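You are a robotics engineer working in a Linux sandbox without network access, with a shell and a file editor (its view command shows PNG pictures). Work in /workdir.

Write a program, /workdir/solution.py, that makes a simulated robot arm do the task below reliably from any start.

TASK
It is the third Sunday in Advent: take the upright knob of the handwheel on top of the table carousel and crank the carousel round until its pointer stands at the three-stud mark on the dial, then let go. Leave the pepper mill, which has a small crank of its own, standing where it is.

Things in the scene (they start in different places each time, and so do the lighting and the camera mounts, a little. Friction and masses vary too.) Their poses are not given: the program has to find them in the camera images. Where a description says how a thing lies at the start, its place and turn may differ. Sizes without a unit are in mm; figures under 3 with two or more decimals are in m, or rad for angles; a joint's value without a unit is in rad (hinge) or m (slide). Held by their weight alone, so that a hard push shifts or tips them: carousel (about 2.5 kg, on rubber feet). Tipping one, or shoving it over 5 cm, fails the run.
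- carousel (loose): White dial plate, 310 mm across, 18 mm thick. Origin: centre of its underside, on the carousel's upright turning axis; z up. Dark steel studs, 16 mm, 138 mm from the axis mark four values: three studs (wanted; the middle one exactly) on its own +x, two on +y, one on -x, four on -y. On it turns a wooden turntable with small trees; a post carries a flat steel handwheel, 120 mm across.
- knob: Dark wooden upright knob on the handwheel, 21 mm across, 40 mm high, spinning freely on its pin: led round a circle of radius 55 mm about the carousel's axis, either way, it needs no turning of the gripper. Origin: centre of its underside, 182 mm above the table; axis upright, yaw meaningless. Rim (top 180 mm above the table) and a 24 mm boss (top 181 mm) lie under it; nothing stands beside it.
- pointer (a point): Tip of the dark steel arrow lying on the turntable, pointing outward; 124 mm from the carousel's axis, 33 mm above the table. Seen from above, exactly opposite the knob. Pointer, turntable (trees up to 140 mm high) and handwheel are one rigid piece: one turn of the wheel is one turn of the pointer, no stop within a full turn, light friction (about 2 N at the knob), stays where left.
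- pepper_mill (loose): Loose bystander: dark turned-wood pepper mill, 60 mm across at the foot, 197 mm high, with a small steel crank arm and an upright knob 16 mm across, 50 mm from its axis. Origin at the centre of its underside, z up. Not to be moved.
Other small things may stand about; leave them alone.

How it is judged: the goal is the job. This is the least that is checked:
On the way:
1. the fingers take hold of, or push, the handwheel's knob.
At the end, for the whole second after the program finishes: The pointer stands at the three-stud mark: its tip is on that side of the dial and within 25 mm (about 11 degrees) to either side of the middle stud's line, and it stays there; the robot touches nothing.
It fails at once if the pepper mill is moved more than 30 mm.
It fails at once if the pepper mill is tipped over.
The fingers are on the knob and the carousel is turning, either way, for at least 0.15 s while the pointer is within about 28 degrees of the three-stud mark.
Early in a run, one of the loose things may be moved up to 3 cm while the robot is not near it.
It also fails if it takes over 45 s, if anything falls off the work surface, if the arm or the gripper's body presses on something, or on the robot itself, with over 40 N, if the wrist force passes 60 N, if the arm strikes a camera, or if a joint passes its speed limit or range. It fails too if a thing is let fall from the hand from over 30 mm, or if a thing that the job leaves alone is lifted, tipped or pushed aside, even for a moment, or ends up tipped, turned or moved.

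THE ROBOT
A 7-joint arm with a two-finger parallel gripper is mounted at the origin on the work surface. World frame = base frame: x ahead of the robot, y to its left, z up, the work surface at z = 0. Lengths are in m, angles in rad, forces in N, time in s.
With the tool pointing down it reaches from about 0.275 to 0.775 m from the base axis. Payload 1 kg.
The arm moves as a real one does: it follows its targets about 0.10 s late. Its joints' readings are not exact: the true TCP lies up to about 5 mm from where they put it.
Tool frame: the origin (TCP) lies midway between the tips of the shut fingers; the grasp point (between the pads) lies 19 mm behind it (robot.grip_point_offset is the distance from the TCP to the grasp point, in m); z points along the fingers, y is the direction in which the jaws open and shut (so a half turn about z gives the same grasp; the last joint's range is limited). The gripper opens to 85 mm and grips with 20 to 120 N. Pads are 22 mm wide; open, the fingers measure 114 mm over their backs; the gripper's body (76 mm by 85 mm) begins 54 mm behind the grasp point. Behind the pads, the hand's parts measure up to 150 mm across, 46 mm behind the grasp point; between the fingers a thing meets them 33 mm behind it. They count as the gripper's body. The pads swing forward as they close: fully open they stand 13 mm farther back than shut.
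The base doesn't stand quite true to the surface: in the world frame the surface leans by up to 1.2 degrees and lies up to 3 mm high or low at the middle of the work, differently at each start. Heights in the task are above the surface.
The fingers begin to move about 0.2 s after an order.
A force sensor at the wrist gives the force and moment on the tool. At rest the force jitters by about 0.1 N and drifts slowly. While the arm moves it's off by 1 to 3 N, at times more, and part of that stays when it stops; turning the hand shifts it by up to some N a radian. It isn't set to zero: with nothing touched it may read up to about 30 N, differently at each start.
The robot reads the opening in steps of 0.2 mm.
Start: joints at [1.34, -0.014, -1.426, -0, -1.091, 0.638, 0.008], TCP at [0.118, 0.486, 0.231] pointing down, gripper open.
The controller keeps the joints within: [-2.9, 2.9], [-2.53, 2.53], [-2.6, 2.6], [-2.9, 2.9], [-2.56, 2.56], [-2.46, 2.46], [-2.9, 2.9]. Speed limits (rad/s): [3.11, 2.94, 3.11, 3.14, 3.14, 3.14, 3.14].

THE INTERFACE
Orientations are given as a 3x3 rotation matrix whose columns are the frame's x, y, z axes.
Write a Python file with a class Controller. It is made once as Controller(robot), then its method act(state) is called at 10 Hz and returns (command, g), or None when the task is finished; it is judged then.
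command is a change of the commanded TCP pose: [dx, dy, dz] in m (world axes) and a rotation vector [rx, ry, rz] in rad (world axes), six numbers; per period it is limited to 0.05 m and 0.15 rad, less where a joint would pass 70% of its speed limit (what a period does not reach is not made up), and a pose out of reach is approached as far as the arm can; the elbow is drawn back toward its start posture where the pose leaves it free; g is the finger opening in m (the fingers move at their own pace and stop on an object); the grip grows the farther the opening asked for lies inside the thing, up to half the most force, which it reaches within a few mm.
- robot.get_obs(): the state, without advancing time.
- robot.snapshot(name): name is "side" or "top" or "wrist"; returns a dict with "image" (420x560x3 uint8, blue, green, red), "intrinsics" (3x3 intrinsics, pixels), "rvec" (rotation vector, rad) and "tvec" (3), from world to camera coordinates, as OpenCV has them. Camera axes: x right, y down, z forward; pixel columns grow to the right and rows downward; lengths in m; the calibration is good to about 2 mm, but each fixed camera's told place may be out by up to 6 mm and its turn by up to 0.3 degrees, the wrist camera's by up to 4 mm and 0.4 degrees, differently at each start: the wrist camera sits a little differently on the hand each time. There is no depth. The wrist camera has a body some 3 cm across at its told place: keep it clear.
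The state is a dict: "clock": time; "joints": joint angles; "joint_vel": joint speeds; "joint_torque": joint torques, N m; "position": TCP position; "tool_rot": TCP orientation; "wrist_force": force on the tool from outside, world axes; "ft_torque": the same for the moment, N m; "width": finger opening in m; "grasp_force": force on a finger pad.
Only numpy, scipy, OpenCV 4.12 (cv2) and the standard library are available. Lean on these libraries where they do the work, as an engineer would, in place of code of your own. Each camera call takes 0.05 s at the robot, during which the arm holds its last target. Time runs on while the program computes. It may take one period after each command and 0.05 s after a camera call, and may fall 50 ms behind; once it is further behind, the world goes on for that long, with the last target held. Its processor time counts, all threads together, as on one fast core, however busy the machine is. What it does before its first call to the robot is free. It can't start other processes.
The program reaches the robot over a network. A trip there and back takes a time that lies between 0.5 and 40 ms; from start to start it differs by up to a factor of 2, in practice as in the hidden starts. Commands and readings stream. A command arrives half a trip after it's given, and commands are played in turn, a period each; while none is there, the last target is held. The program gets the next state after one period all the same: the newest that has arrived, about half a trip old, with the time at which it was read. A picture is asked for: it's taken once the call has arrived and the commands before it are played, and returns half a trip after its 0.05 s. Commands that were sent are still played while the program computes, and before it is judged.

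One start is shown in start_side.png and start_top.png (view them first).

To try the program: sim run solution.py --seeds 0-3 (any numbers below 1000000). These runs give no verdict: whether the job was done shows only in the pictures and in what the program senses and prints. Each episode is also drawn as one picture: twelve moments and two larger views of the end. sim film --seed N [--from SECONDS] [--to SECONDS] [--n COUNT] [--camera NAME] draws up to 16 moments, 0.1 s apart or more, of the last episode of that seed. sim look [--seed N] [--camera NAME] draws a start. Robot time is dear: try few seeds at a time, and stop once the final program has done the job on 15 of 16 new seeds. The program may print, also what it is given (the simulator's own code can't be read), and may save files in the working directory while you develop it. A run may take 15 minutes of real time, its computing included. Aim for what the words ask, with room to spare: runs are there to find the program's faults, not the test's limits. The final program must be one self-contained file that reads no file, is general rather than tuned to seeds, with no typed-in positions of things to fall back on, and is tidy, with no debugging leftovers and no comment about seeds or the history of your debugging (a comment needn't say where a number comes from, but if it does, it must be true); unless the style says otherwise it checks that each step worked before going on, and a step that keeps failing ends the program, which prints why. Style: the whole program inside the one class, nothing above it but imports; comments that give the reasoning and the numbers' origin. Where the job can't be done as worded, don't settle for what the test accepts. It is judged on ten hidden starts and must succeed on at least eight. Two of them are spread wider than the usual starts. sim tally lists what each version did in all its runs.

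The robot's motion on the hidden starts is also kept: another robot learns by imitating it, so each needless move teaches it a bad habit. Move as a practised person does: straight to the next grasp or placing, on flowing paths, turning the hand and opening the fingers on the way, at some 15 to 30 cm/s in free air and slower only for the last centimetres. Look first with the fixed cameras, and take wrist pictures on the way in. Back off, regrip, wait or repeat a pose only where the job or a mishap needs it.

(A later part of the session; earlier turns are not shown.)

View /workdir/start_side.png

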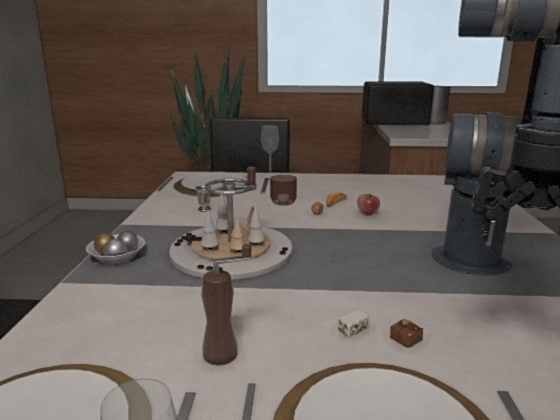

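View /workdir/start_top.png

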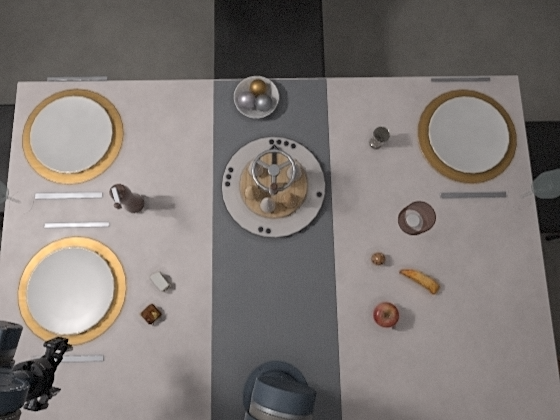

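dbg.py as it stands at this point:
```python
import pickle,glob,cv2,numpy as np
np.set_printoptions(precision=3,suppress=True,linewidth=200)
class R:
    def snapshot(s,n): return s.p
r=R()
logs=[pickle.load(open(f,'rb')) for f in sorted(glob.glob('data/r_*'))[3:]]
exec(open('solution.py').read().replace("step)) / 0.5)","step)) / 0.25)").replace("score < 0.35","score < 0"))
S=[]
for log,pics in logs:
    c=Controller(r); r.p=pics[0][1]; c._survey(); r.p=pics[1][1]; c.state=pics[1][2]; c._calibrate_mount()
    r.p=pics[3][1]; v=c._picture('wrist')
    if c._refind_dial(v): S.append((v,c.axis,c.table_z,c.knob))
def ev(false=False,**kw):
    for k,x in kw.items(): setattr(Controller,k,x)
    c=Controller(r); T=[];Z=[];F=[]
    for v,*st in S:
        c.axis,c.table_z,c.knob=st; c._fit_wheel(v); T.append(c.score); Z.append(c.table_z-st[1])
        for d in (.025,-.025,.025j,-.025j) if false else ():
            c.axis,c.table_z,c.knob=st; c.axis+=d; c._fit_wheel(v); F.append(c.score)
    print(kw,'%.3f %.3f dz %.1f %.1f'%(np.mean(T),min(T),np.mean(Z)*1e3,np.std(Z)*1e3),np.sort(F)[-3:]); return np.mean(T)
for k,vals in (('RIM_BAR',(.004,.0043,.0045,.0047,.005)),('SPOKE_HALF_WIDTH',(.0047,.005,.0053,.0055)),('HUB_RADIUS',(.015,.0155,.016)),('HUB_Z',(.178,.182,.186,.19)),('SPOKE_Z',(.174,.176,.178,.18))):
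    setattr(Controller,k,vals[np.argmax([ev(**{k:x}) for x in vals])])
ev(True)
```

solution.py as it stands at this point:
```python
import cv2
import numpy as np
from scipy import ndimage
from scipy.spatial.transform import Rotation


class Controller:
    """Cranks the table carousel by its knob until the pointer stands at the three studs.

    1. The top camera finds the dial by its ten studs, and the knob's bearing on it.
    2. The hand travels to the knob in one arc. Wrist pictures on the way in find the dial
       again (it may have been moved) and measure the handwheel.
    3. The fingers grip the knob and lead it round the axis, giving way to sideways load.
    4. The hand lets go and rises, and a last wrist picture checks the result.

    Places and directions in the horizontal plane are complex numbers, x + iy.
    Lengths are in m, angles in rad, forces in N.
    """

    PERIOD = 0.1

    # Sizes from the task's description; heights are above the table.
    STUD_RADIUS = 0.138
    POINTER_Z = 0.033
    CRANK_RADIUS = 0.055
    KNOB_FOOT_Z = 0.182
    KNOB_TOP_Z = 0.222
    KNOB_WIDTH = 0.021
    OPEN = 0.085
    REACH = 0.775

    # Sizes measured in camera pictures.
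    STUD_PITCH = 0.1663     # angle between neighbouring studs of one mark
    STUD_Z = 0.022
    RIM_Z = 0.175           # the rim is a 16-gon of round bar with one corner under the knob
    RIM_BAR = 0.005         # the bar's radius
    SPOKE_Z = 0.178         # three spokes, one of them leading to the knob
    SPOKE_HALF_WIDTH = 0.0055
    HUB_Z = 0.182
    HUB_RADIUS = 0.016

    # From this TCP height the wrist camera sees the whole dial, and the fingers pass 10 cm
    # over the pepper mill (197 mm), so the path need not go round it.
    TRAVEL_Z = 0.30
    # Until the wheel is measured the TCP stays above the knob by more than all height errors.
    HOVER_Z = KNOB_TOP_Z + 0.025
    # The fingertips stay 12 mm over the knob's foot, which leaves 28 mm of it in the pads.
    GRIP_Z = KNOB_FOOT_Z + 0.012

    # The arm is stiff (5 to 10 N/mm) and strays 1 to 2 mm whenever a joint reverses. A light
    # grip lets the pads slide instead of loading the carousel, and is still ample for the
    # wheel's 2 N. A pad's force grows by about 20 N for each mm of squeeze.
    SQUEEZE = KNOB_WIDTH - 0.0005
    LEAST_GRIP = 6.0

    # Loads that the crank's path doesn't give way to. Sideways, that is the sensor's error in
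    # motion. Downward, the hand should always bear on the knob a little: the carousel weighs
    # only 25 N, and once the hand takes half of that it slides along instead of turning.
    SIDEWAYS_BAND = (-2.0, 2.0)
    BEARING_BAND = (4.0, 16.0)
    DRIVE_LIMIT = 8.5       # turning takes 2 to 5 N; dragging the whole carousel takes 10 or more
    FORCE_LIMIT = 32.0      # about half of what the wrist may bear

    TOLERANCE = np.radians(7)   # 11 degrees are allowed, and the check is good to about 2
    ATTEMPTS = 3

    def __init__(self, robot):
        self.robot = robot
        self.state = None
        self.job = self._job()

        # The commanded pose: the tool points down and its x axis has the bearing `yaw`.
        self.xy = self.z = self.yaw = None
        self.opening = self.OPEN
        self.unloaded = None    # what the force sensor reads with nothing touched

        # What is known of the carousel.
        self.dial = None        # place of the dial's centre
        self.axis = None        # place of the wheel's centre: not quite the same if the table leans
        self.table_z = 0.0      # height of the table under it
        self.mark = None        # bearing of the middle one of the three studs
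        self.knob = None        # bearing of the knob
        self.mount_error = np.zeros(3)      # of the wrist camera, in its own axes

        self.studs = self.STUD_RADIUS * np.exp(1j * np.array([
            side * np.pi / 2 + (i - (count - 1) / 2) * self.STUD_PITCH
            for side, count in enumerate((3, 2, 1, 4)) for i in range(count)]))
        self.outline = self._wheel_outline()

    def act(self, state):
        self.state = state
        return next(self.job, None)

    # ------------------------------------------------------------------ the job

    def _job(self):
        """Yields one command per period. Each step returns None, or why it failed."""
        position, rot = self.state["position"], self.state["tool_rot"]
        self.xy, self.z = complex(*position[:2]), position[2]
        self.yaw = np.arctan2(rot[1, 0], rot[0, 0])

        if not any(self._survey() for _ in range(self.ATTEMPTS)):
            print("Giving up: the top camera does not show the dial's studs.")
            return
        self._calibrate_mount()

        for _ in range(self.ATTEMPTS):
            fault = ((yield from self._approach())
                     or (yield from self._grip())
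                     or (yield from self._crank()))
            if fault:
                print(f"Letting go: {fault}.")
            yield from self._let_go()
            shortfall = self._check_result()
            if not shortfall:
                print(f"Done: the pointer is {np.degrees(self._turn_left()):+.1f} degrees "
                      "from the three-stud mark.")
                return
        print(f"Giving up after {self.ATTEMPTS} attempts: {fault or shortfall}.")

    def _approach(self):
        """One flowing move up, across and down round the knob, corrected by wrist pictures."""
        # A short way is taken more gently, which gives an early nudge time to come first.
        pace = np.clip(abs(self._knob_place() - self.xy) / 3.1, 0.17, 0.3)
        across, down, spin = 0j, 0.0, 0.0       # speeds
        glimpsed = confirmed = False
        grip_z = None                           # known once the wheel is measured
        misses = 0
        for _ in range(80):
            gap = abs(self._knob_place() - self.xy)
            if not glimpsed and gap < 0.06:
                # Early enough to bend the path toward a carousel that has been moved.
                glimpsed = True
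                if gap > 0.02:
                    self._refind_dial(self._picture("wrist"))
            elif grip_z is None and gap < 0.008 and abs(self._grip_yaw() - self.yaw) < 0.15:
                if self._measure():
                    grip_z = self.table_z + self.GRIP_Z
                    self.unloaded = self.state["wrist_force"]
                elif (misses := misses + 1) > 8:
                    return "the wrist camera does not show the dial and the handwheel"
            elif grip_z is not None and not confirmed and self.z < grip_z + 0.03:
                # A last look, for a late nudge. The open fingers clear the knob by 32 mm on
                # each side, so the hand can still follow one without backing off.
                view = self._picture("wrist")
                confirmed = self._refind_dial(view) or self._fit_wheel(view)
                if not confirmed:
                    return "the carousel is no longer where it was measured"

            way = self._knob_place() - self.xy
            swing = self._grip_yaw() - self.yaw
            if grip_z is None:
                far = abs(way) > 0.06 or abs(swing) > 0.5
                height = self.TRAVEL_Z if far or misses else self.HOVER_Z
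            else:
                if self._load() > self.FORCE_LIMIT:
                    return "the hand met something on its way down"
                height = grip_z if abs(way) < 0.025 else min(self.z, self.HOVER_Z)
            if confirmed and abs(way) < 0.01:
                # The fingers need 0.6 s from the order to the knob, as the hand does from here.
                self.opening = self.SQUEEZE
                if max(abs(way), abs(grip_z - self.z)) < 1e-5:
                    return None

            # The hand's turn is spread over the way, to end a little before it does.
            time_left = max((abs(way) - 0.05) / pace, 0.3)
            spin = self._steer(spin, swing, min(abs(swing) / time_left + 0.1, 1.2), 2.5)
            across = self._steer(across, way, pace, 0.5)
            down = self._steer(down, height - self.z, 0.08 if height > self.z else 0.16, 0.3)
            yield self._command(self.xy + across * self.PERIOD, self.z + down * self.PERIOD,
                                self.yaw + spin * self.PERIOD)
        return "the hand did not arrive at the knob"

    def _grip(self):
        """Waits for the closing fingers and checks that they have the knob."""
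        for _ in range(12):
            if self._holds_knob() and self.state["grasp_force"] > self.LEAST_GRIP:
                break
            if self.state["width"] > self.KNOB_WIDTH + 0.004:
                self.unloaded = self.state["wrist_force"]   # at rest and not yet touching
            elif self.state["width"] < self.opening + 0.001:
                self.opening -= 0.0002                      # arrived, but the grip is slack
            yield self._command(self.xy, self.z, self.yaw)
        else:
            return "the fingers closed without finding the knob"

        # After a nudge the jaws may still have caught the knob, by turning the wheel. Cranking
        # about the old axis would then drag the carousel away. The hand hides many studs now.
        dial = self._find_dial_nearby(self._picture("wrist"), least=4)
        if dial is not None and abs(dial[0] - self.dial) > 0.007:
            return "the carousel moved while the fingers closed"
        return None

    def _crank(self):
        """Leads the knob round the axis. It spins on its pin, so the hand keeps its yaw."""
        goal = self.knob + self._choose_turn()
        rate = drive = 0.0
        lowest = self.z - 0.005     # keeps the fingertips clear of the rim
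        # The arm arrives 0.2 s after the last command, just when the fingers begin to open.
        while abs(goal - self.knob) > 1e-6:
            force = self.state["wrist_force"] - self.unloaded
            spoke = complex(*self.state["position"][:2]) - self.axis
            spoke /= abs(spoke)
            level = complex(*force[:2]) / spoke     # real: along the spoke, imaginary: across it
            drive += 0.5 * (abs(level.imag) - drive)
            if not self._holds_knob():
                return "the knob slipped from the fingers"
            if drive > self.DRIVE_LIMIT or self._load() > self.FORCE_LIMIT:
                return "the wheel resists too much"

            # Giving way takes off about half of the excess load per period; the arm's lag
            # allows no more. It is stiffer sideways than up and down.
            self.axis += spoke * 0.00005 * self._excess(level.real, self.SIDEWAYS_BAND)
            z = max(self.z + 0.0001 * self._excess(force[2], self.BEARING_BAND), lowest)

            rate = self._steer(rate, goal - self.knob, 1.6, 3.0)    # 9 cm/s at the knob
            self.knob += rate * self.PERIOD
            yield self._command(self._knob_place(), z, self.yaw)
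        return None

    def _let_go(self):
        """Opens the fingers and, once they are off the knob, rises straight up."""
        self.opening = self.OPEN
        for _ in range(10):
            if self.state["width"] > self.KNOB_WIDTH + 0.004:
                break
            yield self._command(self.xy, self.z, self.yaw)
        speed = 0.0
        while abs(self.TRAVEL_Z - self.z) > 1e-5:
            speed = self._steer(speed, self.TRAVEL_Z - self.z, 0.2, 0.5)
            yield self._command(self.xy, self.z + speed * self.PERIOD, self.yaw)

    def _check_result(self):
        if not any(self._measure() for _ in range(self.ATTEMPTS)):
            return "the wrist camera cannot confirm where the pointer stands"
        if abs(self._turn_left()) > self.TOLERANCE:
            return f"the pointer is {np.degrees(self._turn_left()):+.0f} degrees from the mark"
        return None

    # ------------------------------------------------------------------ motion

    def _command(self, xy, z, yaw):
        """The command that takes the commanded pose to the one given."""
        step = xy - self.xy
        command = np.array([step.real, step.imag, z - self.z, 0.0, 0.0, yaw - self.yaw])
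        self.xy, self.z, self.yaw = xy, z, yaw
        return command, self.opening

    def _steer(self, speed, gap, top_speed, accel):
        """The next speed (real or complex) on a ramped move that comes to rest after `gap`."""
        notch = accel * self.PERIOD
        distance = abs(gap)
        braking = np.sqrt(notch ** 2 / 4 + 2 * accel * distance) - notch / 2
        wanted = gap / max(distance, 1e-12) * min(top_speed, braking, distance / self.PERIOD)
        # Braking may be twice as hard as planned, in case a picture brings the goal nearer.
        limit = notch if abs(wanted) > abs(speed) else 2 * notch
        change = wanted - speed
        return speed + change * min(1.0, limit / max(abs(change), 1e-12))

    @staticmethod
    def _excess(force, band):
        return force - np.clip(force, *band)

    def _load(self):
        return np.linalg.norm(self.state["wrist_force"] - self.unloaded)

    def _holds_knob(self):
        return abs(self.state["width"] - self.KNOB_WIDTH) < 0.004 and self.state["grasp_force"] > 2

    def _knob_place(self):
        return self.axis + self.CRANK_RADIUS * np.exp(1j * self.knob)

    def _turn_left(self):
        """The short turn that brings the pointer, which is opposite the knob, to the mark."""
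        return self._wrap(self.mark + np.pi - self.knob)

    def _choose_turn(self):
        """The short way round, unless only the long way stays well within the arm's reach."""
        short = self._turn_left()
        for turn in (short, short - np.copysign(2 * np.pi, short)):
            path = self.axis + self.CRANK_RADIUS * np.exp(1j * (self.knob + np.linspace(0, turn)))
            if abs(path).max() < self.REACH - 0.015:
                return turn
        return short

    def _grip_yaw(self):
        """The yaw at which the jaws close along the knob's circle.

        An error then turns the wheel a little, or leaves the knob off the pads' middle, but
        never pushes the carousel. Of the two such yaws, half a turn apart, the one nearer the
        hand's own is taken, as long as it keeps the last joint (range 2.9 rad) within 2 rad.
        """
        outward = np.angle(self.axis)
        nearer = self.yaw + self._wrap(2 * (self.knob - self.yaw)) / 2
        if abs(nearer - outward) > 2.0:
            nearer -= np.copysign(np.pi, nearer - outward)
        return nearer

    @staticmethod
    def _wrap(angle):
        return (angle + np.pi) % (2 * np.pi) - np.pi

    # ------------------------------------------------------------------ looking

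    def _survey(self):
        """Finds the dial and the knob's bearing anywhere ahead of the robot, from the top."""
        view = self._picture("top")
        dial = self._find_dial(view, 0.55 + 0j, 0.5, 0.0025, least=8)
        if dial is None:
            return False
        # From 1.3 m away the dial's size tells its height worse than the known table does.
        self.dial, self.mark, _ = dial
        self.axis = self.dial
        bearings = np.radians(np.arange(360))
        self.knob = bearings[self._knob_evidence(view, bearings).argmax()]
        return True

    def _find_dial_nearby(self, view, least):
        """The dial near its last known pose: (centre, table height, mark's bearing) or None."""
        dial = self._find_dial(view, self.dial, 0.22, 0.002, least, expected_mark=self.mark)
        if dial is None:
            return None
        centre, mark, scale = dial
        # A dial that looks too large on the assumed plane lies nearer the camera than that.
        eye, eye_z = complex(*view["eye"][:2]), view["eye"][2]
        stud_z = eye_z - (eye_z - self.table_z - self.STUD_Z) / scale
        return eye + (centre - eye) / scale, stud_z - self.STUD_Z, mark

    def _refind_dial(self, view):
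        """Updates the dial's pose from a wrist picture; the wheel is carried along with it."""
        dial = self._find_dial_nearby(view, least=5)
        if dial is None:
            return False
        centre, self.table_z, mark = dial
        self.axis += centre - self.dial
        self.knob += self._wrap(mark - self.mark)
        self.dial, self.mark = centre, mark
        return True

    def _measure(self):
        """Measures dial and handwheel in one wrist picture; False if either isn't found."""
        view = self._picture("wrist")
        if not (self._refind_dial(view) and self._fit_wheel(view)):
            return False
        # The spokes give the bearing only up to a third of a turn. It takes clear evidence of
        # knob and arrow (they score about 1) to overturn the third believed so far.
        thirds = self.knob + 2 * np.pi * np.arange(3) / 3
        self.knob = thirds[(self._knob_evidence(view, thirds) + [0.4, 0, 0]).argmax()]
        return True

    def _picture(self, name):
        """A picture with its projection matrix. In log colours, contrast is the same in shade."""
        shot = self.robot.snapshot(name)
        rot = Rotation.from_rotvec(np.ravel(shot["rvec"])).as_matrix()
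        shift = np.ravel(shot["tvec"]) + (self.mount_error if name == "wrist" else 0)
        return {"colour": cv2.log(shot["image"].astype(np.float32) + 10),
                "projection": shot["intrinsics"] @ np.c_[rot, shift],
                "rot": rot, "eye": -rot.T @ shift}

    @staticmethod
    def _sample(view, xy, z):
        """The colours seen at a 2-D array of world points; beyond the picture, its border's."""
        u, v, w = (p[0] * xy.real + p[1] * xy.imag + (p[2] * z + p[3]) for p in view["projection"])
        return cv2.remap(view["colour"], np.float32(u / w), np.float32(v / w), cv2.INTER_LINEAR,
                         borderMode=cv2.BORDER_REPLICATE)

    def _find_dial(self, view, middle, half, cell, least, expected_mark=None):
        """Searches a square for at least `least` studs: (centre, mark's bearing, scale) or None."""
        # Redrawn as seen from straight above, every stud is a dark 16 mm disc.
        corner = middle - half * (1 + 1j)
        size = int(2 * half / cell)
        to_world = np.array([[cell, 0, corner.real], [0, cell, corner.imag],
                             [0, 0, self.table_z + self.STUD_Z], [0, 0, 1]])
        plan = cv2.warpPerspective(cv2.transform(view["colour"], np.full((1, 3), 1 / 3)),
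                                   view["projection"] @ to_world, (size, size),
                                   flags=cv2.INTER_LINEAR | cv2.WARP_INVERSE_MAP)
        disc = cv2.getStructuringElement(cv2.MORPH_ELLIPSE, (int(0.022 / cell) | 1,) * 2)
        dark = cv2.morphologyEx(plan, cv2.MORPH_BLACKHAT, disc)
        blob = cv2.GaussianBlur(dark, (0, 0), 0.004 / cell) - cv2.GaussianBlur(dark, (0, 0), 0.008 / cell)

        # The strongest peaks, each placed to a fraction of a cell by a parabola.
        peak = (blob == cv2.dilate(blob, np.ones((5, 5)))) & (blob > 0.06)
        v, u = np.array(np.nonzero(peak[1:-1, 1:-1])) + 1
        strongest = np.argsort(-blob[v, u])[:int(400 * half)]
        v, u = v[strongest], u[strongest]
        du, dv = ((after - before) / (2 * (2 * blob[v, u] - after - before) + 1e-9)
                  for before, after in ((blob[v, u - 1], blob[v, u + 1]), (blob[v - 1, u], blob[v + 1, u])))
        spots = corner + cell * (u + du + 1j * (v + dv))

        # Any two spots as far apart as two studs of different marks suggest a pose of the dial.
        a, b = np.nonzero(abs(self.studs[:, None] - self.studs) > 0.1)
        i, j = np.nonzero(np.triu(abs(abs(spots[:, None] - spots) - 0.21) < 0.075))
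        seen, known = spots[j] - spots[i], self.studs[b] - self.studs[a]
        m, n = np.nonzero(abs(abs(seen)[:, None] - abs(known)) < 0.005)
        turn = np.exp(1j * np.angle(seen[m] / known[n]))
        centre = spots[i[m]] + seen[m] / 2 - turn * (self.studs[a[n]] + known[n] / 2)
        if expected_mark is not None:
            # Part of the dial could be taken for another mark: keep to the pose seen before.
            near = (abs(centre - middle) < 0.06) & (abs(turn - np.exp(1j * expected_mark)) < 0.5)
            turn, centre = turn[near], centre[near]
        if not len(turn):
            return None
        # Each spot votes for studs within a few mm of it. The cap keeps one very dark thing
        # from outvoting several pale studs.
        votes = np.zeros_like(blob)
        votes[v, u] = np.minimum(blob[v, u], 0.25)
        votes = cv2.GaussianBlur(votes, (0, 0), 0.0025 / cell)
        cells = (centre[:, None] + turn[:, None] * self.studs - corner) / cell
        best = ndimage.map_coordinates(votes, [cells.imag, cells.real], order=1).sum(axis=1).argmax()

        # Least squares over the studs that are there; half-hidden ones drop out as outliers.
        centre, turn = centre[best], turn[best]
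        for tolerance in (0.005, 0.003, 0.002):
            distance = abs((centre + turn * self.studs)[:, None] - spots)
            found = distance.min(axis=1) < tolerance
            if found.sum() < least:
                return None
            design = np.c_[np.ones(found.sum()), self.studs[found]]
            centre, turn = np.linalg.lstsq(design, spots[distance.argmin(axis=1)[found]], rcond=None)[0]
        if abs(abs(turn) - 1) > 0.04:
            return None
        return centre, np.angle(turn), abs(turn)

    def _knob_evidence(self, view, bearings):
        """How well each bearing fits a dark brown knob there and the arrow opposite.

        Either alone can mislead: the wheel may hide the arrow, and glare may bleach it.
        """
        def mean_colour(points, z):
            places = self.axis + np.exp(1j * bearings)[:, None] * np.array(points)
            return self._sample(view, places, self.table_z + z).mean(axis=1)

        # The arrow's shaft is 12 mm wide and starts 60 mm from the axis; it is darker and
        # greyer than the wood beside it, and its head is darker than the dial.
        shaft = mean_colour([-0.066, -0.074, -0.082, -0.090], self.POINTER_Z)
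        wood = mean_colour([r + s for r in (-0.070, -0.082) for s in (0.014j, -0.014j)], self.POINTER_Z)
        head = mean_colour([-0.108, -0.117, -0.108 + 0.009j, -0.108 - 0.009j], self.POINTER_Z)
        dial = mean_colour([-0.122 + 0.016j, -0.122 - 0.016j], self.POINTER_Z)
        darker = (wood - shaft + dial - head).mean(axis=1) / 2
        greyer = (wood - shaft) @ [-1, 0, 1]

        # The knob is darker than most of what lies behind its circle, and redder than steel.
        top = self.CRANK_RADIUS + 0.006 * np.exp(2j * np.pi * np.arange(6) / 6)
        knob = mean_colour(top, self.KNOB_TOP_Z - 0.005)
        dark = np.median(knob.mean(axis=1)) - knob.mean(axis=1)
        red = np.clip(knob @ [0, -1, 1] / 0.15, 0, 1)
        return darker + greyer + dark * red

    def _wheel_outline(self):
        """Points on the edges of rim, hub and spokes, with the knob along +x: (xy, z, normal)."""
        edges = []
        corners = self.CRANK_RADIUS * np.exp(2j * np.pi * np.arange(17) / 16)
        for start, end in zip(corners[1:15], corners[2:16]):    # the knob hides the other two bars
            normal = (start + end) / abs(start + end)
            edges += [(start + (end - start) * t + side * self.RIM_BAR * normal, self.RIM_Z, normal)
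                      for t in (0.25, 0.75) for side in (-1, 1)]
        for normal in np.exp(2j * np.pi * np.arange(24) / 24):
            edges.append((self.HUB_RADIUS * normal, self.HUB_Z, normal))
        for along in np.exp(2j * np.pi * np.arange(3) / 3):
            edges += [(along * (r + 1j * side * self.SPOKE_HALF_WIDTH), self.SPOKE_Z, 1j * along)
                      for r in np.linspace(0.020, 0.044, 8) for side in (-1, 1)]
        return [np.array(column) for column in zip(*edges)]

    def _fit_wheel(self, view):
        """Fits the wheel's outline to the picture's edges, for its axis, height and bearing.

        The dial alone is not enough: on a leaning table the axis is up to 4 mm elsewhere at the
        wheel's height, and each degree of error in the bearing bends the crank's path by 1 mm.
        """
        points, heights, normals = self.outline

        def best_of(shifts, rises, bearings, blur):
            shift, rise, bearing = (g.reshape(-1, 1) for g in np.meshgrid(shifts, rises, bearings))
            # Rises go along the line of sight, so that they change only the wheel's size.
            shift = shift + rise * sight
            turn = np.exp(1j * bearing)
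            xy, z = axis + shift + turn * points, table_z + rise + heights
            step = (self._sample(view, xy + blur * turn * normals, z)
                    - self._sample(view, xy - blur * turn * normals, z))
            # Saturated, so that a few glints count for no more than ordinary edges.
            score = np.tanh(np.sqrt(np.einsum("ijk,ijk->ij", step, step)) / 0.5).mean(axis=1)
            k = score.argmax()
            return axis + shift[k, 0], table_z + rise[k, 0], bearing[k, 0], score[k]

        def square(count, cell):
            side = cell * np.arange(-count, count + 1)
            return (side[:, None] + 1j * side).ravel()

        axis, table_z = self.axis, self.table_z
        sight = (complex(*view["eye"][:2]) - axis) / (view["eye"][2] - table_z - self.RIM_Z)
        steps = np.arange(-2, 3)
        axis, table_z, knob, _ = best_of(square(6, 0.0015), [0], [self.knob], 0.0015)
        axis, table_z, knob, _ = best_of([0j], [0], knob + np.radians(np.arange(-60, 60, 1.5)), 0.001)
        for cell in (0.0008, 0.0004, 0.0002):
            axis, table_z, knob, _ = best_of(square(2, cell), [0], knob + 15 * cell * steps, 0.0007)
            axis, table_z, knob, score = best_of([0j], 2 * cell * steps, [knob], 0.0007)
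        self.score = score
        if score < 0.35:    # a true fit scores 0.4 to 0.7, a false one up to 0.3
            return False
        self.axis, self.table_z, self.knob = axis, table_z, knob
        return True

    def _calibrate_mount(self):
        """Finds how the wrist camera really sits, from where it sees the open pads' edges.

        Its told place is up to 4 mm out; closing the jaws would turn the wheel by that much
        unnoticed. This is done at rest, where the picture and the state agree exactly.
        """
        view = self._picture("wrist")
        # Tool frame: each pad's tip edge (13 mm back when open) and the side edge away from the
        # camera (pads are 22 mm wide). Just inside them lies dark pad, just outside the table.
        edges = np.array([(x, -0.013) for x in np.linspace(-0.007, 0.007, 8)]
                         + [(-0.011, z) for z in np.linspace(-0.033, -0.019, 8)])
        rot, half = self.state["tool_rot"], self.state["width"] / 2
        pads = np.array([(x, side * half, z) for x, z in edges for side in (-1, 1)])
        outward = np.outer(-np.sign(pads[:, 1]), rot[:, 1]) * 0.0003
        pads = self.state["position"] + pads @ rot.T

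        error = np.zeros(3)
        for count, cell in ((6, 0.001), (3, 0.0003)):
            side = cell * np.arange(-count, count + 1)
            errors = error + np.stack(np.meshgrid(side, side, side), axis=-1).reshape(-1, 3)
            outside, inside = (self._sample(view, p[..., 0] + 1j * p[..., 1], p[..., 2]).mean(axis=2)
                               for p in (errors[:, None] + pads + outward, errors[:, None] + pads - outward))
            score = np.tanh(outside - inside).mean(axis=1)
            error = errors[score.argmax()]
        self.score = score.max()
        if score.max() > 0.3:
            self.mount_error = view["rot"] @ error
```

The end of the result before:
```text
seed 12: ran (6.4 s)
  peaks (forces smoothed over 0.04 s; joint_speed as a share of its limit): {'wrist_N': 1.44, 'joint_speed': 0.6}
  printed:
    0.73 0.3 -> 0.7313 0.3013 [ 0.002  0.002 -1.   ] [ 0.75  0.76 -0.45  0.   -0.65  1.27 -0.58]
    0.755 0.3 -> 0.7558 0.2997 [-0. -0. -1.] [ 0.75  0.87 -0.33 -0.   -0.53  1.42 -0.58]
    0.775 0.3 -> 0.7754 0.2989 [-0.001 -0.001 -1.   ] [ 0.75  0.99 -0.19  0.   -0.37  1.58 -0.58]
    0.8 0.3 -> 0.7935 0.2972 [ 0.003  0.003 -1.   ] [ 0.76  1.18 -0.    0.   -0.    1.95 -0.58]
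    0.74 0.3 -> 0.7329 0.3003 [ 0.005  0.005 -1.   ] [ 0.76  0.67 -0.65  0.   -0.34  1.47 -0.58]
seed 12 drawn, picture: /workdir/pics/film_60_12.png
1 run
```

```bash
cd /workdir; python3 - <<'E'
s=open('solution.py').read()
def rep(a,b):
    global s
    assert s.count(a)==1,a
    s=s.replace(a,b)
def block(a,b,new):
    global s
    s=s[:s.index(a)]+new+s[s.index(b):]
rep("RIM_BAR = 0.005         #","RIM_BAR = 0.0042        #")
rep("SPOKE_HALF_WIDTH = 0.0055","SPOKE_HALF_WIDTH = 0.005")
rep("SPOKE_Z = 0.178 ","SPOKE_Z = 0.179 ")
rep("step)) / 0.5)","step)) / 0.25)")
rep('''        self.score = score
        if score < 0.35:    # a true fit scores 0.4 to 0.7, a false one up to 0.3''','''        if score < 0.55:    # true fits score 0.65 and more, false ones about 0.5 at best''')
rep("        self.score = score.max()\n        if score.max() > 0.3:\n","        if score.max() > 0.3:       # else the edges weren't seen, and the told place must do\n")
rep('''    # The fingertips stay 12 mm over the knob's foot, which leaves 28 mm of it in the pads.
    GRIP_Z = KNOB_FOOT_Z + 0.012''','''    # The fingertips stay 15 mm over the knob's foot, which leaves 25 mm of it in the pads.
    GRIP_Z = KNOB_FOOT_Z + 0.015''')
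rep("least=8","least=7")
rep('''        lowest = self.z - 0.005     # keeps the fingertips clear of the rim
''','''        # Joint friction shifts the load as soon as the arm starts, so it bears down from the
        # outset; but never so far that the fingertips could come near the rim.
        z, lowest = self.z - 0.001, self.z - 0.006
''')
rep("z = max(self.z + 0.0001","z = max(z + 0.0001")
block("    def _grip_yaw","    @staticmethod\n    def _wrap",'''    def _grip_yaw(self, near):
        """The yaw nearest to `near` at which the jaws close along the knob's circle.

        An error then turns the wheel a little, or leaves the knob off the pads' middle, but
        never pushes the carousel.
        """
        return near + self._wrap(2 * (self.knob - near)) / 2

    def _choose_heading(self):
        """The grip yaw nearest the hand's own that keeps the last joint (range 2.9) within 2."""
        heading = self._grip_yaw(self.yaw)
        last_joint = heading - np.angle(self.axis)
        return heading if abs(last_joint) < 2.0 else heading - np.copysign(np.pi, last_joint)

''')
rep('''        across, down, spin = 0j''','''        heading = self._choose_heading()
        across, down, spin = 0j''')
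rep("abs(self._grip_yaw() - self.yaw) < 0.15","abs(self._grip_yaw(heading) - self.yaw) < 0.15")
rep("swing = self._grip_yaw() - self.yaw","swing = self._grip_yaw(heading) - self.yaw")
open('solution.py','w').write(s)
E
sed -i "s/ sc %.2f'%/'%/; s/,getattr(s,'score',0)))/))/" wrap.txt
(sed 's#/ 3.1, 0.17, 0.3)#/ 2.6, 0.16, 0.3)#' solution.py; cat wrap.txt) > dev.py; sim run dev.py --seeds 15 | grep -v -E "thirds|top"
(sed 's#/ 3.1, 0.17, 0.3)#/ 2.6, 0.3, 0.3)#' solution.py; cat wrap.txt) > dev.py; sim run dev.py --seeds 5 | grep -v -E "thirds|top"; cat solution.py
```

```text
seed 15: ran (12.77 s)
  peaks (forces smoothed over 0.04 s; joint_speed as a share of its limit): {'wrist_N': 15.4, 'joint_speed': 0.28}
  printed:
    t2.70 z0.302  dial True (650.5,164.8) z 0.5 mark -77.9 knob 293.4
    t3.06 z0.294  dial True (649.5,165.4) z -1.9 mark -77.9 knob 293.4
    t3.06 z0.294 wheel True (649.5,164.5) z -1.9 mark -77.9 knob 295.1
    t3.51 z0.239  dial True (647.3,165.4) z -4.1 mark -78.0 knob 295.0
    t4.96 gripped: shift 24.4
    Letting go: the carousel moved while the fingers closed.
    t6.21 z0.304  dial True (667.1,180.8) z -3.3 mark -77.9 knob 295.0
    t6.21 z0.304 wheel True (667.0,181.9) z -2.5 mark -77.9 knob 269.2
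    t6.77 z0.268  dial True (667.0,182.3) z -3.4 mark -78.5 knob 268.6
    t6.77 z0.268 wheel True (667.0,181.9) z -3.4 mark -78.5 knob 268.4
    t7.12 z0.229  dial True (666.2,182.2) z -3.2 mark -78.0 knob 268.9
    t7.87 gripped: shift 0.7
    t11.42 z0.300  dial True (666.3,181.7) z 0.4 mark -77.9 knob 102.1
    t11.42 z0.300 wheel True (666.4,179.5) z -1.6 mark -77.9 knob 102.4
    Done: the pointer is -0.3 degrees from the three-stud mark.
    crank: turn -165 rad -7.2..4.9 tan -0.9..3.3 z -3.4..14.4 gave 0.6 -1.4 grip 10 w 20.7
seed 15 drawn, picture: /workdir/pics/film_61_15.png
1 run
seed 5: ran (10.52 s)
  peaks (forces smoothed over 0.04 s; joint_speed as a share of its limit): {'wrist_N': 17.79, 'joint_speed': 0.41}
  printed:
    t1.90 z0.304  dial True (528.8,166.7) z -4.4 mark -36.0 knob 225.1
    t2.26 z0.295  dial True (530.2,166.8) z 0.3 mark -36.6 knob 224.6
    t2.26 z0.295 wheel True (530.0,164.6) z 0.3 mark -36.6 knob 224.1
    t2.71 z0.239  dial True (529.7,165.3) z 1.7 mark -36.7 knob 223.9
    t3.46 gripped: shift 0.6
    Letting go: the knob slipped from the fingers.
    t5.01 z0.303  dial True (504.0,176.2) z -0.4 mark -36.6 knob 213.8
    t5.01 z0.303 wheel True (503.5,175.8) z -1.2 mark -36.6 knob 170.4
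    t5.16 z0.302  dial True (503.4,175.9) z 0.4 mark -36.5 knob 170.5
    t6.01 z0.290  dial True (501.6,176.2) z -4.2 mark -36.2 knob 170.9
    t6.01 z0.290 wheel True (503.5,176.2) z -1.8 mark -36.2 knob 170.7
    t6.47 z0.238  dial True (504.0,176.3) z -2.5 mark -36.4 knob 170.5
    t7.22 gripped: shift 1.3
    t9.17 z0.300  dial True (504.6,176.8) z -0.6 mark -36.5 knob 143.5
    t9.17 z0.300 wheel True (503.5,176.6) z -0.6 mark -36.5 knob 142.9
    Done: the pointer is +0.6 degrees from the three-stud mark.
    crank: turn -79 rad -5.5..3.7 tan -0.1..3.7 z 2.8..17.0 gave 28.0 -1.9 grip 9 w 20.7
seed 5 drawn, picture: /workdir/pics/film_62_5.png
1 run
import cv2
import numpy as np
from scipy import ndimage
from scipy.spatial.transform import Rotation


class Controller:
    """Cranks the table carousel by its knob until the pointer stands at the three studs.

    1. The top camera finds the dial by its ten studs, and the knob's bearing on it.
    2. The hand travels to the knob in one arc. Wrist pictures on the way in find the dial
       again (it may have been moved) and measure the handwheel.
    3. The fingers grip the knob and lead it round the axis, giving way to sideways load.
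    4. The hand lets go and rises, and a last wrist picture checks the result.

    Places and directions in the horizontal plane are complex numbers, x + iy.
    Lengths are in m, angles in rad, forces in N.
    """

    PERIOD = 0.1

    # Sizes from the task's description; heights are above the table.
    STUD_RADIUS = 0.138
    POINTER_Z = 0.033
    CRANK_RADIUS = 0.055
    KNOB_FOOT_Z = 0.182
    KNOB_TOP_Z = 0.222
    KNOB_WIDTH = 0.021
    OPEN = 0.085
    REACH = 0.775

    # Sizes measured in camera pictures.
    STUD_PITCH = 0.1663     # angle between neighbouring studs of one mark
    STUD_Z = 0.022
    RIM_Z = 0.175           # the rim is a 16-gon of round bar with one corner under the knob
    RIM_BAR = 0.0042        # the bar's radius
    SPOKE_Z = 0.179         # three spokes, one of them leading to the knob
    SPOKE_HALF_WIDTH = 0.005
    HUB_Z = 0.182
    HUB_RADIUS = 0.016

    # From this TCP height the wrist camera sees the whole dial, and the fingers pass 10 cm
    # over the pepper mill (197 mm), so the path need not go round it.
    TRAVEL_Z = 0.30
    # Until the wheel is measured the TCP stays above the knob by more than all height errors.
    HOVER_Z = KNOB_TOP_Z + 0.025
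    # The fingertips stay 15 mm over the knob's foot, which leaves 25 mm of it in the pads.
    GRIP_Z = KNOB_FOOT_Z + 0.015

    # The arm is stiff (5 to 10 N/mm) and strays 1 to 2 mm whenever a joint reverses. A light
    # grip lets the pads slide instead of loading the carousel, and is still ample for the
    # wheel's 2 N. A pad's force grows by about 20 N for each mm of squeeze.
    SQUEEZE = KNOB_WIDTH - 0.0005
    LEAST_GRIP = 6.0

    # Loads that the crank's path doesn't give way to. Sideways, that is the sensor's error in
    # motion. Downward, the hand should always bear on the knob a little: the carousel weighs
    # only 25 N, and once the hand takes half of that it slides along instead of turning.
    SIDEWAYS_BAND = (-2.0, 2.0)
    BEARING_BAND = (4.0, 16.0)
    DRIVE_LIMIT = 8.5       # turning takes 2 to 5 N; dragging the whole carousel takes 10 or more
    FORCE_LIMIT = 32.0      # about half of what the wrist may bear

    TOLERANCE = np.radians(7)   # 11 degrees are allowed, and the check is good to about 2
    ATTEMPTS = 3

    def __init__(self, robot):
        self.robot = robot
        self.state = None
        self.job = self._job()

        # The commanded pose: the tool points down and its x axis has the bearing `yaw`.
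        self.xy = self.z = self.yaw = None
        self.opening = self.OPEN
        self.unloaded = None    # what the force sensor reads with nothing touched

        # What is known of the carousel.
        self.dial = None        # place of the dial's centre
        self.axis = None        # place of the wheel's centre: not quite the same if the table leans
        self.table_z = 0.0      # height of the table under it
        self.mark = None        # bearing of the middle one of the three studs
        self.knob = None        # bearing of the knob
        self.mount_error = np.zeros(3)      # of the wrist camera, in its own axes

        self.studs = self.STUD_RADIUS * np.exp(1j * np.array([
            side * np.pi / 2 + (i - (count - 1) / 2) * self.STUD_PITCH
            for side, count in enumerate((3, 2, 1, 4)) for i in range(count)]))
        self.outline = self._wheel_outline()

    def act(self, state):
        self.state = state
        return next(self.job, None)

    # ------------------------------------------------------------------ the job

    def _job(self):
        """Yields one command per period. Each step returns None, or why it failed."""
        position, rot = self.state["position"], self.state["tool_rot"]
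        self.xy, self.z = complex(*position[:2]), position[2]
        self.yaw = np.arctan2(rot[1, 0], rot[0, 0])

        if not any(self._survey() for _ in range(self.ATTEMPTS)):
            print("Giving up: the top camera does not show the dial's studs.")
            return
        self._calibrate_mount()

        for _ in range(self.ATTEMPTS):
            fault = ((yield from self._approach())
                     or (yield from self._grip())
                     or (yield from self._crank()))
            if fault:
                print(f"Letting go: {fault}.")
            yield from self._let_go()
            shortfall = self._check_result()
            if not shortfall:
                print(f"Done: the pointer is {np.degrees(self._turn_left()):+.1f} degrees "
                      "from the three-stud mark.")
                return
        print(f"Giving up after {self.ATTEMPTS} attempts: {fault or shortfall}.")

    def _approach(self):
        """One flowing move up, across and down round the knob, corrected by wrist pictures."""
        # A short way is taken more gently, which gives an early nudge time to come first.
        pace = np.clip(abs(self._knob_place() - self.xy) / 3.1, 0.17, 0.3)
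        heading = self._choose_heading()
        across, down, spin = 0j, 0.0, 0.0       # speeds
        glimpsed = confirmed = False
        grip_z = None                           # known once the wheel is measured
        misses = 0
        for _ in range(80):
            gap = abs(self._knob_place() - self.xy)
            if not glimpsed and gap < 0.06:
                # Early enough to bend the path toward a carousel that has been moved.
                glimpsed = True
                if gap > 0.02:
                    self._refind_dial(self._picture("wrist"))
            elif grip_z is None and gap < 0.008 and abs(self._grip_yaw(heading) - self.yaw) < 0.15:
                if self._measure():
                    grip_z = self.table_z + self.GRIP_Z
                    self.unloaded = self.state["wrist_force"]
                elif (misses := misses + 1) > 8:
                    return "the wrist camera does not show the dial and the handwheel"
            elif grip_z is not None and not confirmed and self.z < grip_z + 0.03:
                # A last look, for a late nudge. The open fingers clear the knob by 32 mm on
                # each side, so the hand can still follow one without backing off.
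                view = self._picture("wrist")
                confirmed = self._refind_dial(view) or self._fit_wheel(view)
                if not confirmed:
                    return "the carousel is no longer where it was measured"

            way = self._knob_place() - self.xy
            swing = self._grip_yaw(heading) - self.yaw
            if grip_z is None:
                far = abs(way) > 0.06 or abs(swing) > 0.5
                height = self.TRAVEL_Z if far or misses else self.HOVER_Z
            else:
                if self._load() > self.FORCE_LIMIT:
                    return "the hand met something on its way down"
                height = grip_z if abs(way) < 0.025 else min(self.z, self.HOVER_Z)
            if confirmed and abs(way) < 0.01:
                # The fingers need 0.6 s from the order to the knob, as the hand does from here.
                self.opening = self.SQUEEZE
                if max(abs(way), abs(grip_z - self.z)) < 1e-5:
                    return None

            # The hand's turn is spread over the way, to end a little before it does.
            time_left = max((abs(way) - 0.05) / pace, 0.3)
            spin = self._steer(spin, swing, min(abs(swing) / time_left + 0.1, 1.2), 2.5)
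            across = self._steer(across, way, pace, 0.5)
            down = self._steer(down, height - self.z, 0.08 if height > self.z else 0.16, 0.3)
            yield self._command(self.xy + across * self.PERIOD, self.z + down * self.PERIOD,
                                self.yaw + spin * self.PERIOD)
        return "the hand did not arrive at the knob"

    def _grip(self):
        """Waits for the closing fingers and checks that they have the knob."""
        for _ in range(12):
            if self._holds_knob() and self.state["grasp_force"] > self.LEAST_GRIP:
                break
            if self.state["width"] > self.KNOB_WIDTH + 0.004:
                self.unloaded = self.state["wrist_force"]   # at rest and not yet touching
            elif self.state["width"] < self.opening + 0.001:
                self.opening -= 0.0002                      # arrived, but the grip is slack
            yield self._command(self.xy, self.z, self.yaw)
        else:
            return "the fingers closed without finding the knob"

        # After a nudge the jaws may still have caught the knob, by turning the wheel. Cranking
        # about the old axis would then drag the carousel away. The hand hides many studs now.
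        dial = self._find_dial_nearby(self._picture("wrist"), least=4)
        if dial is not None and abs(dial[0] - self.dial) > 0.007:
            return "the carousel moved while the fingers closed"
        return None

    def _crank(self):
        """Leads the knob round the axis. It spins on its pin, so the hand keeps its yaw."""
        goal = self.knob + self._choose_turn()
        rate = drive = 0.0
        # Joint friction shifts the load as soon as the arm starts, so it bears down from the
        # outset; but never so far that the fingertips could come near the rim.
        z, lowest = self.z - 0.001, self.z - 0.006
        # The arm arrives 0.2 s after the last command, just when the fingers begin to open.
        while abs(goal - self.knob) > 1e-6:
            force = self.state["wrist_force"] - self.unloaded
            spoke = complex(*self.state["position"][:2]) - self.axis
            spoke /= abs(spoke)
            level = complex(*force[:2]) / spoke     # real: along the spoke, imaginary: across it
            drive += 0.5 * (abs(level.imag) - drive)
            if not self._holds_knob():
                return "the knob slipped from the fingers"
            if drive > self.DRIVE_LIMIT or self._load() > self.FORCE_LIMIT:
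                return "the wheel resists too much"

            # Giving way takes off about half of the excess load per period; the arm's lag
            # allows no more. It is stiffer sideways than up and down.
            self.axis += spoke * 0.00005 * self._excess(level.real, self.SIDEWAYS_BAND)
            z = max(z + 0.0001 * self._excess(force[2], self.BEARING_BAND), lowest)

            rate = self._steer(rate, goal - self.knob, 1.6, 3.0)    # 9 cm/s at the knob
            self.knob += rate * self.PERIOD
            yield self._command(self._knob_place(), z, self.yaw)
        return None

    def _let_go(self):
        """Opens the fingers and, once they are off the knob, rises straight up."""
        self.opening = self.OPEN
        for _ in range(10):
            if self.state["width"] > self.KNOB_WIDTH + 0.004:
                break
            yield self._command(self.xy, self.z, self.yaw)
        speed = 0.0
        while abs(self.TRAVEL_Z - self.z) > 1e-5:
            speed = self._steer(speed, self.TRAVEL_Z - self.z, 0.2, 0.5)
            yield self._command(self.xy, self.z + speed * self.PERIOD, self.yaw)

    def _check_result(self):
        if not any(self._measure() for _ in range(self.ATTEMPTS)):
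            return "the wrist camera cannot confirm where the pointer stands"
        if abs(self._turn_left()) > self.TOLERANCE:
            return f"the pointer is {np.degrees(self._turn_left()):+.0f} degrees from the mark"
        return None

    # ------------------------------------------------------------------ motion

    def _command(self, xy, z, yaw):
        """The command that takes the commanded pose to the one given."""
        step = xy - self.xy
        command = np.array([step.real, step.imag, z - self.z, 0.0, 0.0, yaw - self.yaw])
        self.xy, self.z, self.yaw = xy, z, yaw
        return command, self.opening

    def _steer(self, speed, gap, top_speed, accel):
        """The next speed (real or complex) on a ramped move that comes to rest after `gap`."""
< truncated lines 297-303 >
...= wanted - speed
        return speed + change * min(1.0, limit / max(abs(change), 1e-12))

    @staticmethod
    def _excess(force, band):
        return force - np.clip(force, *band)

    def _load(self):
        return np.linalg.norm(self.state["wrist_force"] - self.unloaded)

    def _holds_knob(self):
        return abs(self.state["width"] - self.KNOB_WIDTH) < 0.004 and self.state["grasp_force"] > 2

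    def _knob_place(self):
        return self.axis + self.CRANK_RADIUS * np.exp(1j * self.knob)

    def _turn_left(self):
        """The short turn that brings the pointer, which is opposite the knob, to the mark."""
        return self._wrap(self.mark + np.pi - self.knob)

    def _choose_turn(self):
        """The short way round, unless only the long way stays well within the arm's reach."""
        short = self._turn_left()
        for turn in (short, short - np.copysign(2 * np.pi, short)):
            path = self.axis + self.CRANK_RADIUS * np.exp(1j * (self.knob + np.linspace(0, turn)))
            if abs(path).max() < self.REACH - 0.015:
                return turn
        return short

    def _grip_yaw(self, near):
        """The yaw nearest to `near` at which the jaws close along the knob's circle.

        An error then turns the wheel a little, or leaves the knob off the pads' middle, but
        never pushes the carousel.
        """
        return near + self._wrap(2 * (self.knob - near)) / 2

    def _choose_heading(self):
        """The grip yaw nearest the hand's own that keeps the last joint (range 2.9) within 2."""
        heading = self._grip_yaw(self.yaw)
        last_joint = heading - np.angle(self.axis)
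        return heading if abs(last_joint) < 2.0 else heading - np.copysign(np.pi, last_joint)

    @staticmethod
    def _wrap(angle):
        return (angle + np.pi) % (2 * np.pi) - np.pi

    # ------------------------------------------------------------------ looking

    def _survey(self):
        """Finds the dial and the knob's bearing anywhere ahead of the robot, from the top."""
        view = self._picture("top")
        dial = self._find_dial(view, 0.55 + 0j, 0.5, 0.0025, least=7)
        if dial is None:
            return False
        # From 1.3 m away the dial's size tells its height worse than the known table does.
        self.dial, self.mark, _ = dial
        self.axis = self.dial
        bearings = np.radians(np.arange(360))
        self.knob = bearings[self._knob_evidence(view, bearings).argmax()]
        return True

    def _find_dial_nearby(self, view, least):
        """The dial near its last known pose: (centre, table height, mark's bearing) or None."""
        dial = self._find_dial(view, self.dial, 0.22, 0.002, least, expected_mark=self.mark)
        if dial is None:
            return None
        centre, mark, scale = dial
        # A dial that looks too large on the assumed plane lies nearer the camera than that.
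        eye, eye_z = complex(*view["eye"][:2]), view["eye"][2]
        stud_z = eye_z - (eye_z - self.table_z - self.STUD_Z) / scale
        return eye + (centre - eye) / scale, stud_z - self.STUD_Z, mark

    def _refind_dial(self, view):
        """Updates the dial's pose from a wrist picture; the wheel is carried along with it."""
        dial = self._find_dial_nearby(view, least=5)
        if dial is None:
            return False
        centre, self.table_z, mark = dial
        self.axis += centre - self.dial
        self.knob += self._wrap(mark - self.mark)
        self.dial, self.mark = centre, mark
        return True

    def _measure(self):
        """Measures dial and handwheel in one wrist picture; False if either isn't found."""
        view = self._picture("wrist")
        if not (self._refind_dial(view) and self._fit_wheel(view)):
            return False
        # The spokes give the bearing only up to a third of a turn. It takes clear evidence of
        # knob and arrow (they score about 1) to overturn the third believed so far.
        thirds = self.knob + 2 * np.pi * np.arange(3) / 3
        self.knob = thirds[(self._knob_evidence(view, thirds) + [0.4, 0, 0]).argmax()]
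        return True

    def _picture(self, name):
        """A picture with its projection matrix. In log colours, contrast is the same in shade."""
        shot = self.robot.snapshot(name)
        rot = Rotation.from_rotvec(np.ravel(shot["rvec"])).as_matrix()
        shift = np.ravel(shot["tvec"]) + (self.mount_error if name == "wrist" else 0)
        return {"colour": cv2.log(shot["image"].astype(np.float32) + 10),
                "projection": shot["intrinsics"] @ np.c_[rot, shift],
                "rot": rot, "eye": -rot.T @ shift}

    @staticmethod
    def _sample(view, xy, z):
        """The colours seen at a 2-D array of world points; beyond the picture, its border's."""
        u, v, w = (p[0] * xy.real + p[1] * xy.imag + (p[2] * z + p[3]) for p in view["projection"])
        return cv2.remap(view["colour"], np.float32(u / w), np.float32(v / w), cv2.INTER_LINEAR,
                         borderMode=cv2.BORDER_REPLICATE)

    def _find_dial(self, view, middle, half, cell, least, expected_mark=None):
        """Searches a square for at least `least` studs: (centre, mark's bearing, scale) or None."""
        # Redrawn as seen from straight above, every stud is a dark 16 mm disc.
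        corner = middle - half * (1 + 1j)
        size = int(2 * half / cell)
        to_world = np.array([[cell, 0, corner.real], [0, cell, corner.imag],
                             [0, 0, self.table_z + self.STUD_Z], [0, 0, 1]])
        plan = cv2.warpPerspective(cv2.transform(view["colour"], np.full((1, 3), 1 / 3)),
                                   view["projection"] @ to_world, (size, size),
                                   flags=cv2.INTER_LINEAR | cv2.WARP_INVERSE_MAP)
        disc = cv2.getStructuringElement(cv2.MORPH_ELLIPSE, (int(0.022 / cell) | 1,) * 2)
        dark = cv2.morphologyEx(plan, cv2.MORPH_BLACKHAT, disc)
        blob = cv2.GaussianBlur(dark, (0, 0), 0.004 / cell) - cv2.GaussianBlur(dark, (0, 0), 0.008 / cell)

        # The strongest peaks, each placed to a fraction of a cell by a parabola.
        peak = (blob == cv2.dilate(blob, np.ones((5, 5)))) & (blob > 0.06)
        v, u = np.array(np.nonzero(peak[1:-1, 1:-1])) + 1
        strongest = np.argsort(-blob[v, u])[:int(400 * half)]
        v, u = v[strongest], u[strongest]
        du, dv = ((after - before) / (2 * (2 * blob[v, u] - after - before) + 1e-9)
                  for before, after in ((blob[v, u - 1], blob[v, u + 1]), (blob[v - 1, u], blob[v + 1, u])))
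        spots = corner + cell * (u + du + 1j * (v + dv))

        # Any two spots as far apart as two studs of different marks suggest a pose of the dial.
        a, b = np.nonzero(abs(self.studs[:, None] - self.studs) > 0.1)
        i, j = np.nonzero(np.triu(abs(abs(spots[:, None] - spots) - 0.21) < 0.075))
        seen, known = spots[j] - spots[i], self.studs[b] - self.studs[a]
        m, n = np.nonzero(abs(abs(seen)[:, None] - abs(known)) < 0.005)
        turn = np.exp(1j * np.angle(seen[m] / known[n]))
        centre = spots[i[m]] + seen[m] / 2 - turn * (self.studs[a[n]] + known[n] / 2)
        if expected_mark is not None:
            # Part of the dial could be taken for another mark: keep to the pose seen before.
            near = (abs(centre - middle) < 0.06) & (abs(turn - np.exp(1j * expected_mark)) < 0.5)
            turn, centre = turn[near], centre[near]
        if not len(turn):
            return None
        # Each spot votes for studs within a few mm of it. The cap keeps one very dark thing
        # from outvoting several pale studs.
        votes = np.zeros_like(blob)
        votes[v, u] = np.minimum(blob[v, u], 0.25)
        votes = cv2.GaussianBlur(votes, (0, 0), 0.0025 / cell)
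        cells = (centre[:, None] + turn[:, None] * self.studs - corner) / cell
        best = ndimage.map_coordinates(votes, [cells.imag, cells.real], order=1).sum(axis=1).argmax()

        # Least squares over the studs that are there; half-hidden ones drop out as outliers.
        centre, turn = centre[best], turn[best]
        for tolerance in (0.005, 0.003, 0.002):
            distance = abs((centre + turn * self.studs)[:, None] - spots)
            found = distance.min(axis=1) < tolerance
            if found.sum() < least:
                return None
            design = np.c_[np.ones(found.sum()), self.studs[found]]
            centre, turn = np.linalg.lstsq(design, spots[distance.argmin(axis=1)[found]], rcond=None)[0]
        if abs(abs(turn) - 1) > 0.04:
            return None
        return centre, np.angle(turn), abs(turn)

    def _knob_evidence(self, view, bearings):
        """How well each bearing fits a dark brown knob there and the arrow opposite.

        Either alone can mislead: the wheel may hide the arrow, and glare may bleach it.
        """
        def mean_colour(points, z):
            places = self.axis + np.exp(1j * bearings)[:, None] * np.array(points)
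            return self._sample(view, places, self.table_z + z).mean(axis=1)

        # The arrow's shaft is 12 mm wide and starts 60 mm from the axis; it is darker and
        # greyer than the wood beside it, and its head is darker than the dial.
        shaft = mean_colour([-0.066, -0.074, -0.082, -0.090], self.POINTER_Z)
        wood = mean_colour([r + s for r in (-0.070, -0.082) for s in (0.014j, -0.014j)], self.POINTER_Z)
        head = mean_colour([-0.108, -0.117, -0.108 + 0.009j, -0.108 - 0.009j], self.POINTER_Z)
        dial = mean_colour([-0.122 + 0.016j, -0.122 - 0.016j], self.POINTER_Z)
        darker = (wood - shaft + dial - head).mean(axis=1) / 2
        greyer = (wood - shaft) @ [-1, 0, 1]

        # The knob is darker than most of what lies behind its circle, and redder than steel.
        top = self.CRANK_RADIUS + 0.006 * np.exp(2j * np.pi * np.arange(6) / 6)
        knob = mean_colour(top, self.KNOB_TOP_Z - 0.005)
        dark = np.median(knob.mean(axis=1)) - knob.mean(axis=1)
        red = np.clip(knob @ [0, -1, 1] / 0.15, 0, 1)
        return darker + greyer + dark * red

    def _wheel_outline(self):
        """Points on the edges of rim, hub and spokes, with the knob along +x: (xy, z, normal)."""
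        edges = []
        corners = self.CRANK_RADIUS * np.exp(2j * np.pi * np.arange(17) / 16)
        for start, end in zip(corners[1:15], corners[2:16]):    # the knob hides the other two bars
            normal = (start + end) / abs(start + end)
            edges += [(start + (end - start) * t + side * self.RIM_BAR * normal, self.RIM_Z, normal)
                      for t in (0.25, 0.75) for side in (-1, 1)]
        for normal in np.exp(2j * np.pi * np.arange(24) / 24):
            edges.append((self.HUB_RADIUS * normal, self.HUB_Z, normal))
        for along in np.exp(2j * np.pi * np.arange(3) / 3):
            edges += [(along * (r + 1j * side * self.SPOKE_HALF_WIDTH), self.SPOKE_Z, 1j * along)
                      for r in np.linspace(0.020, 0.044, 8) for side in (-1, 1)]
        return [np.array(column) for column in zip(*edges)]

    def _fit_wheel(self, view):
        """Fits the wheel's outline to the picture's edges, for its axis, height and bearing.

        The dial alone is not enough: on a leaning table the axis is up to 4 mm elsewhere at the
        wheel's height, and each degree of error in the bearing bends the crank's path by 1 mm.
        """
        points, heights, normals = self.outline

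        def best_of(shifts, rises, bearings, blur):
            shift, rise, bearing = (g.reshape(-1, 1) for g in np.meshgrid(shifts, rises, bearings))
            # Rises go along the line of sight, so that they change only the wheel's size.
            shift = shift + rise * sight
            turn = np.exp(1j * bearing)
            xy, z = axis + shift + turn * points, table_z + rise + heights
            step = (self._sample(view, xy + blur * turn * normals, z)
                    - self._sample(view, xy - blur * turn * normals, z))
            # Saturated, so that a few glints count for no more than ordinary edges.
            score = np.tanh(np.sqrt(np.einsum("ijk,ijk->ij", step, step)) / 0.25).mean(axis=1)
            k = score.argmax()
            return axis + shift[k, 0], table_z + rise[k, 0], bearing[k, 0], score[k]

        def square(count, cell):
            side = cell * np.arange(-count, count + 1)
            return (side[:, None] + 1j * side).ravel()

        axis, table_z = self.axis, self.table_z
        sight = (complex(*view["eye"][:2]) - axis) / (view["eye"][2] - table_z - self.RIM_Z)
        steps = np.arange(-2, 3)
        axis, table_z, knob, _ = best_of(square(6, 0.0015), [0], [self.knob], 0.0015)
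        axis, table_z, knob, _ = best_of([0j], [0], knob + np.radians(np.arange(-60, 60, 1.5)), 0.001)
        for cell in (0.0008, 0.0004, 0.0002):
            axis, table_z, knob, _ = best_of(square(2, cell), [0], knob + 15 * cell * steps, 0.0007)
            axis, table_z, knob, score = best_of([0j], 2 * cell * steps, [knob], 0.0007)
        if score < 0.55:    # true fits score 0.65 and more, false ones about 0.5 at best
            return False
        self.axis, self.table_z, self.knob = axis, table_z, knob
        return True

    def _calibrate_mount(self):
        """Finds how the wrist camera really sits, from where it sees the open pads' edges.

        Its told place is up to 4 mm out; closing the jaws would turn the wheel by that much
        unnoticed. This is done at rest, where the picture and the state agree exactly.
        """
        view = self._picture("wrist")
        # Tool frame: each pad's tip edge (13 mm back when open) and the side edge away from the
        # camera (pads are 22 mm wide). Just inside them lies dark pad, just outside the table.
        edges = np.array([(x, -0.013) for x in np.linspace(-0.007, 0.007, 8)]
                         + [(-0.011, z) for z in np.linspace(-0.033, -0.019, 8)])
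        rot, half = self.state["tool_rot"], self.state["width"] / 2
        pads = np.array([(x, side * half, z) for x, z in edges for side in (-1, 1)])
        outward = np.outer(-np.sign(pads[:, 1]), rot[:, 1]) * 0.0003
        pads = self.state["position"] + pads @ rot.T

        error = np.zeros(3)
        for count, cell in ((6, 0.001), (3, 0.0003)):
            side = cell * np.arange(-count, count + 1)
            errors = error + np.stack(np.meshgrid(side, side, side), axis=-1).reshape(-1, 3)
            outside, inside = (self._sample(view, p[..., 0] + 1j * p[..., 1], p[..., 2]).mean(axis=2)
                               for p in (errors[:, None] + pads + outward, errors[:, None] + pads - outward))
            score = np.tanh(outside - inside).mean(axis=1)
            error = errors[score.argmax()]
        if score.max() > 0.3:       # else the edges weren't seen, and the told place must do
            self.mount_error = view["rot"] @ error
```

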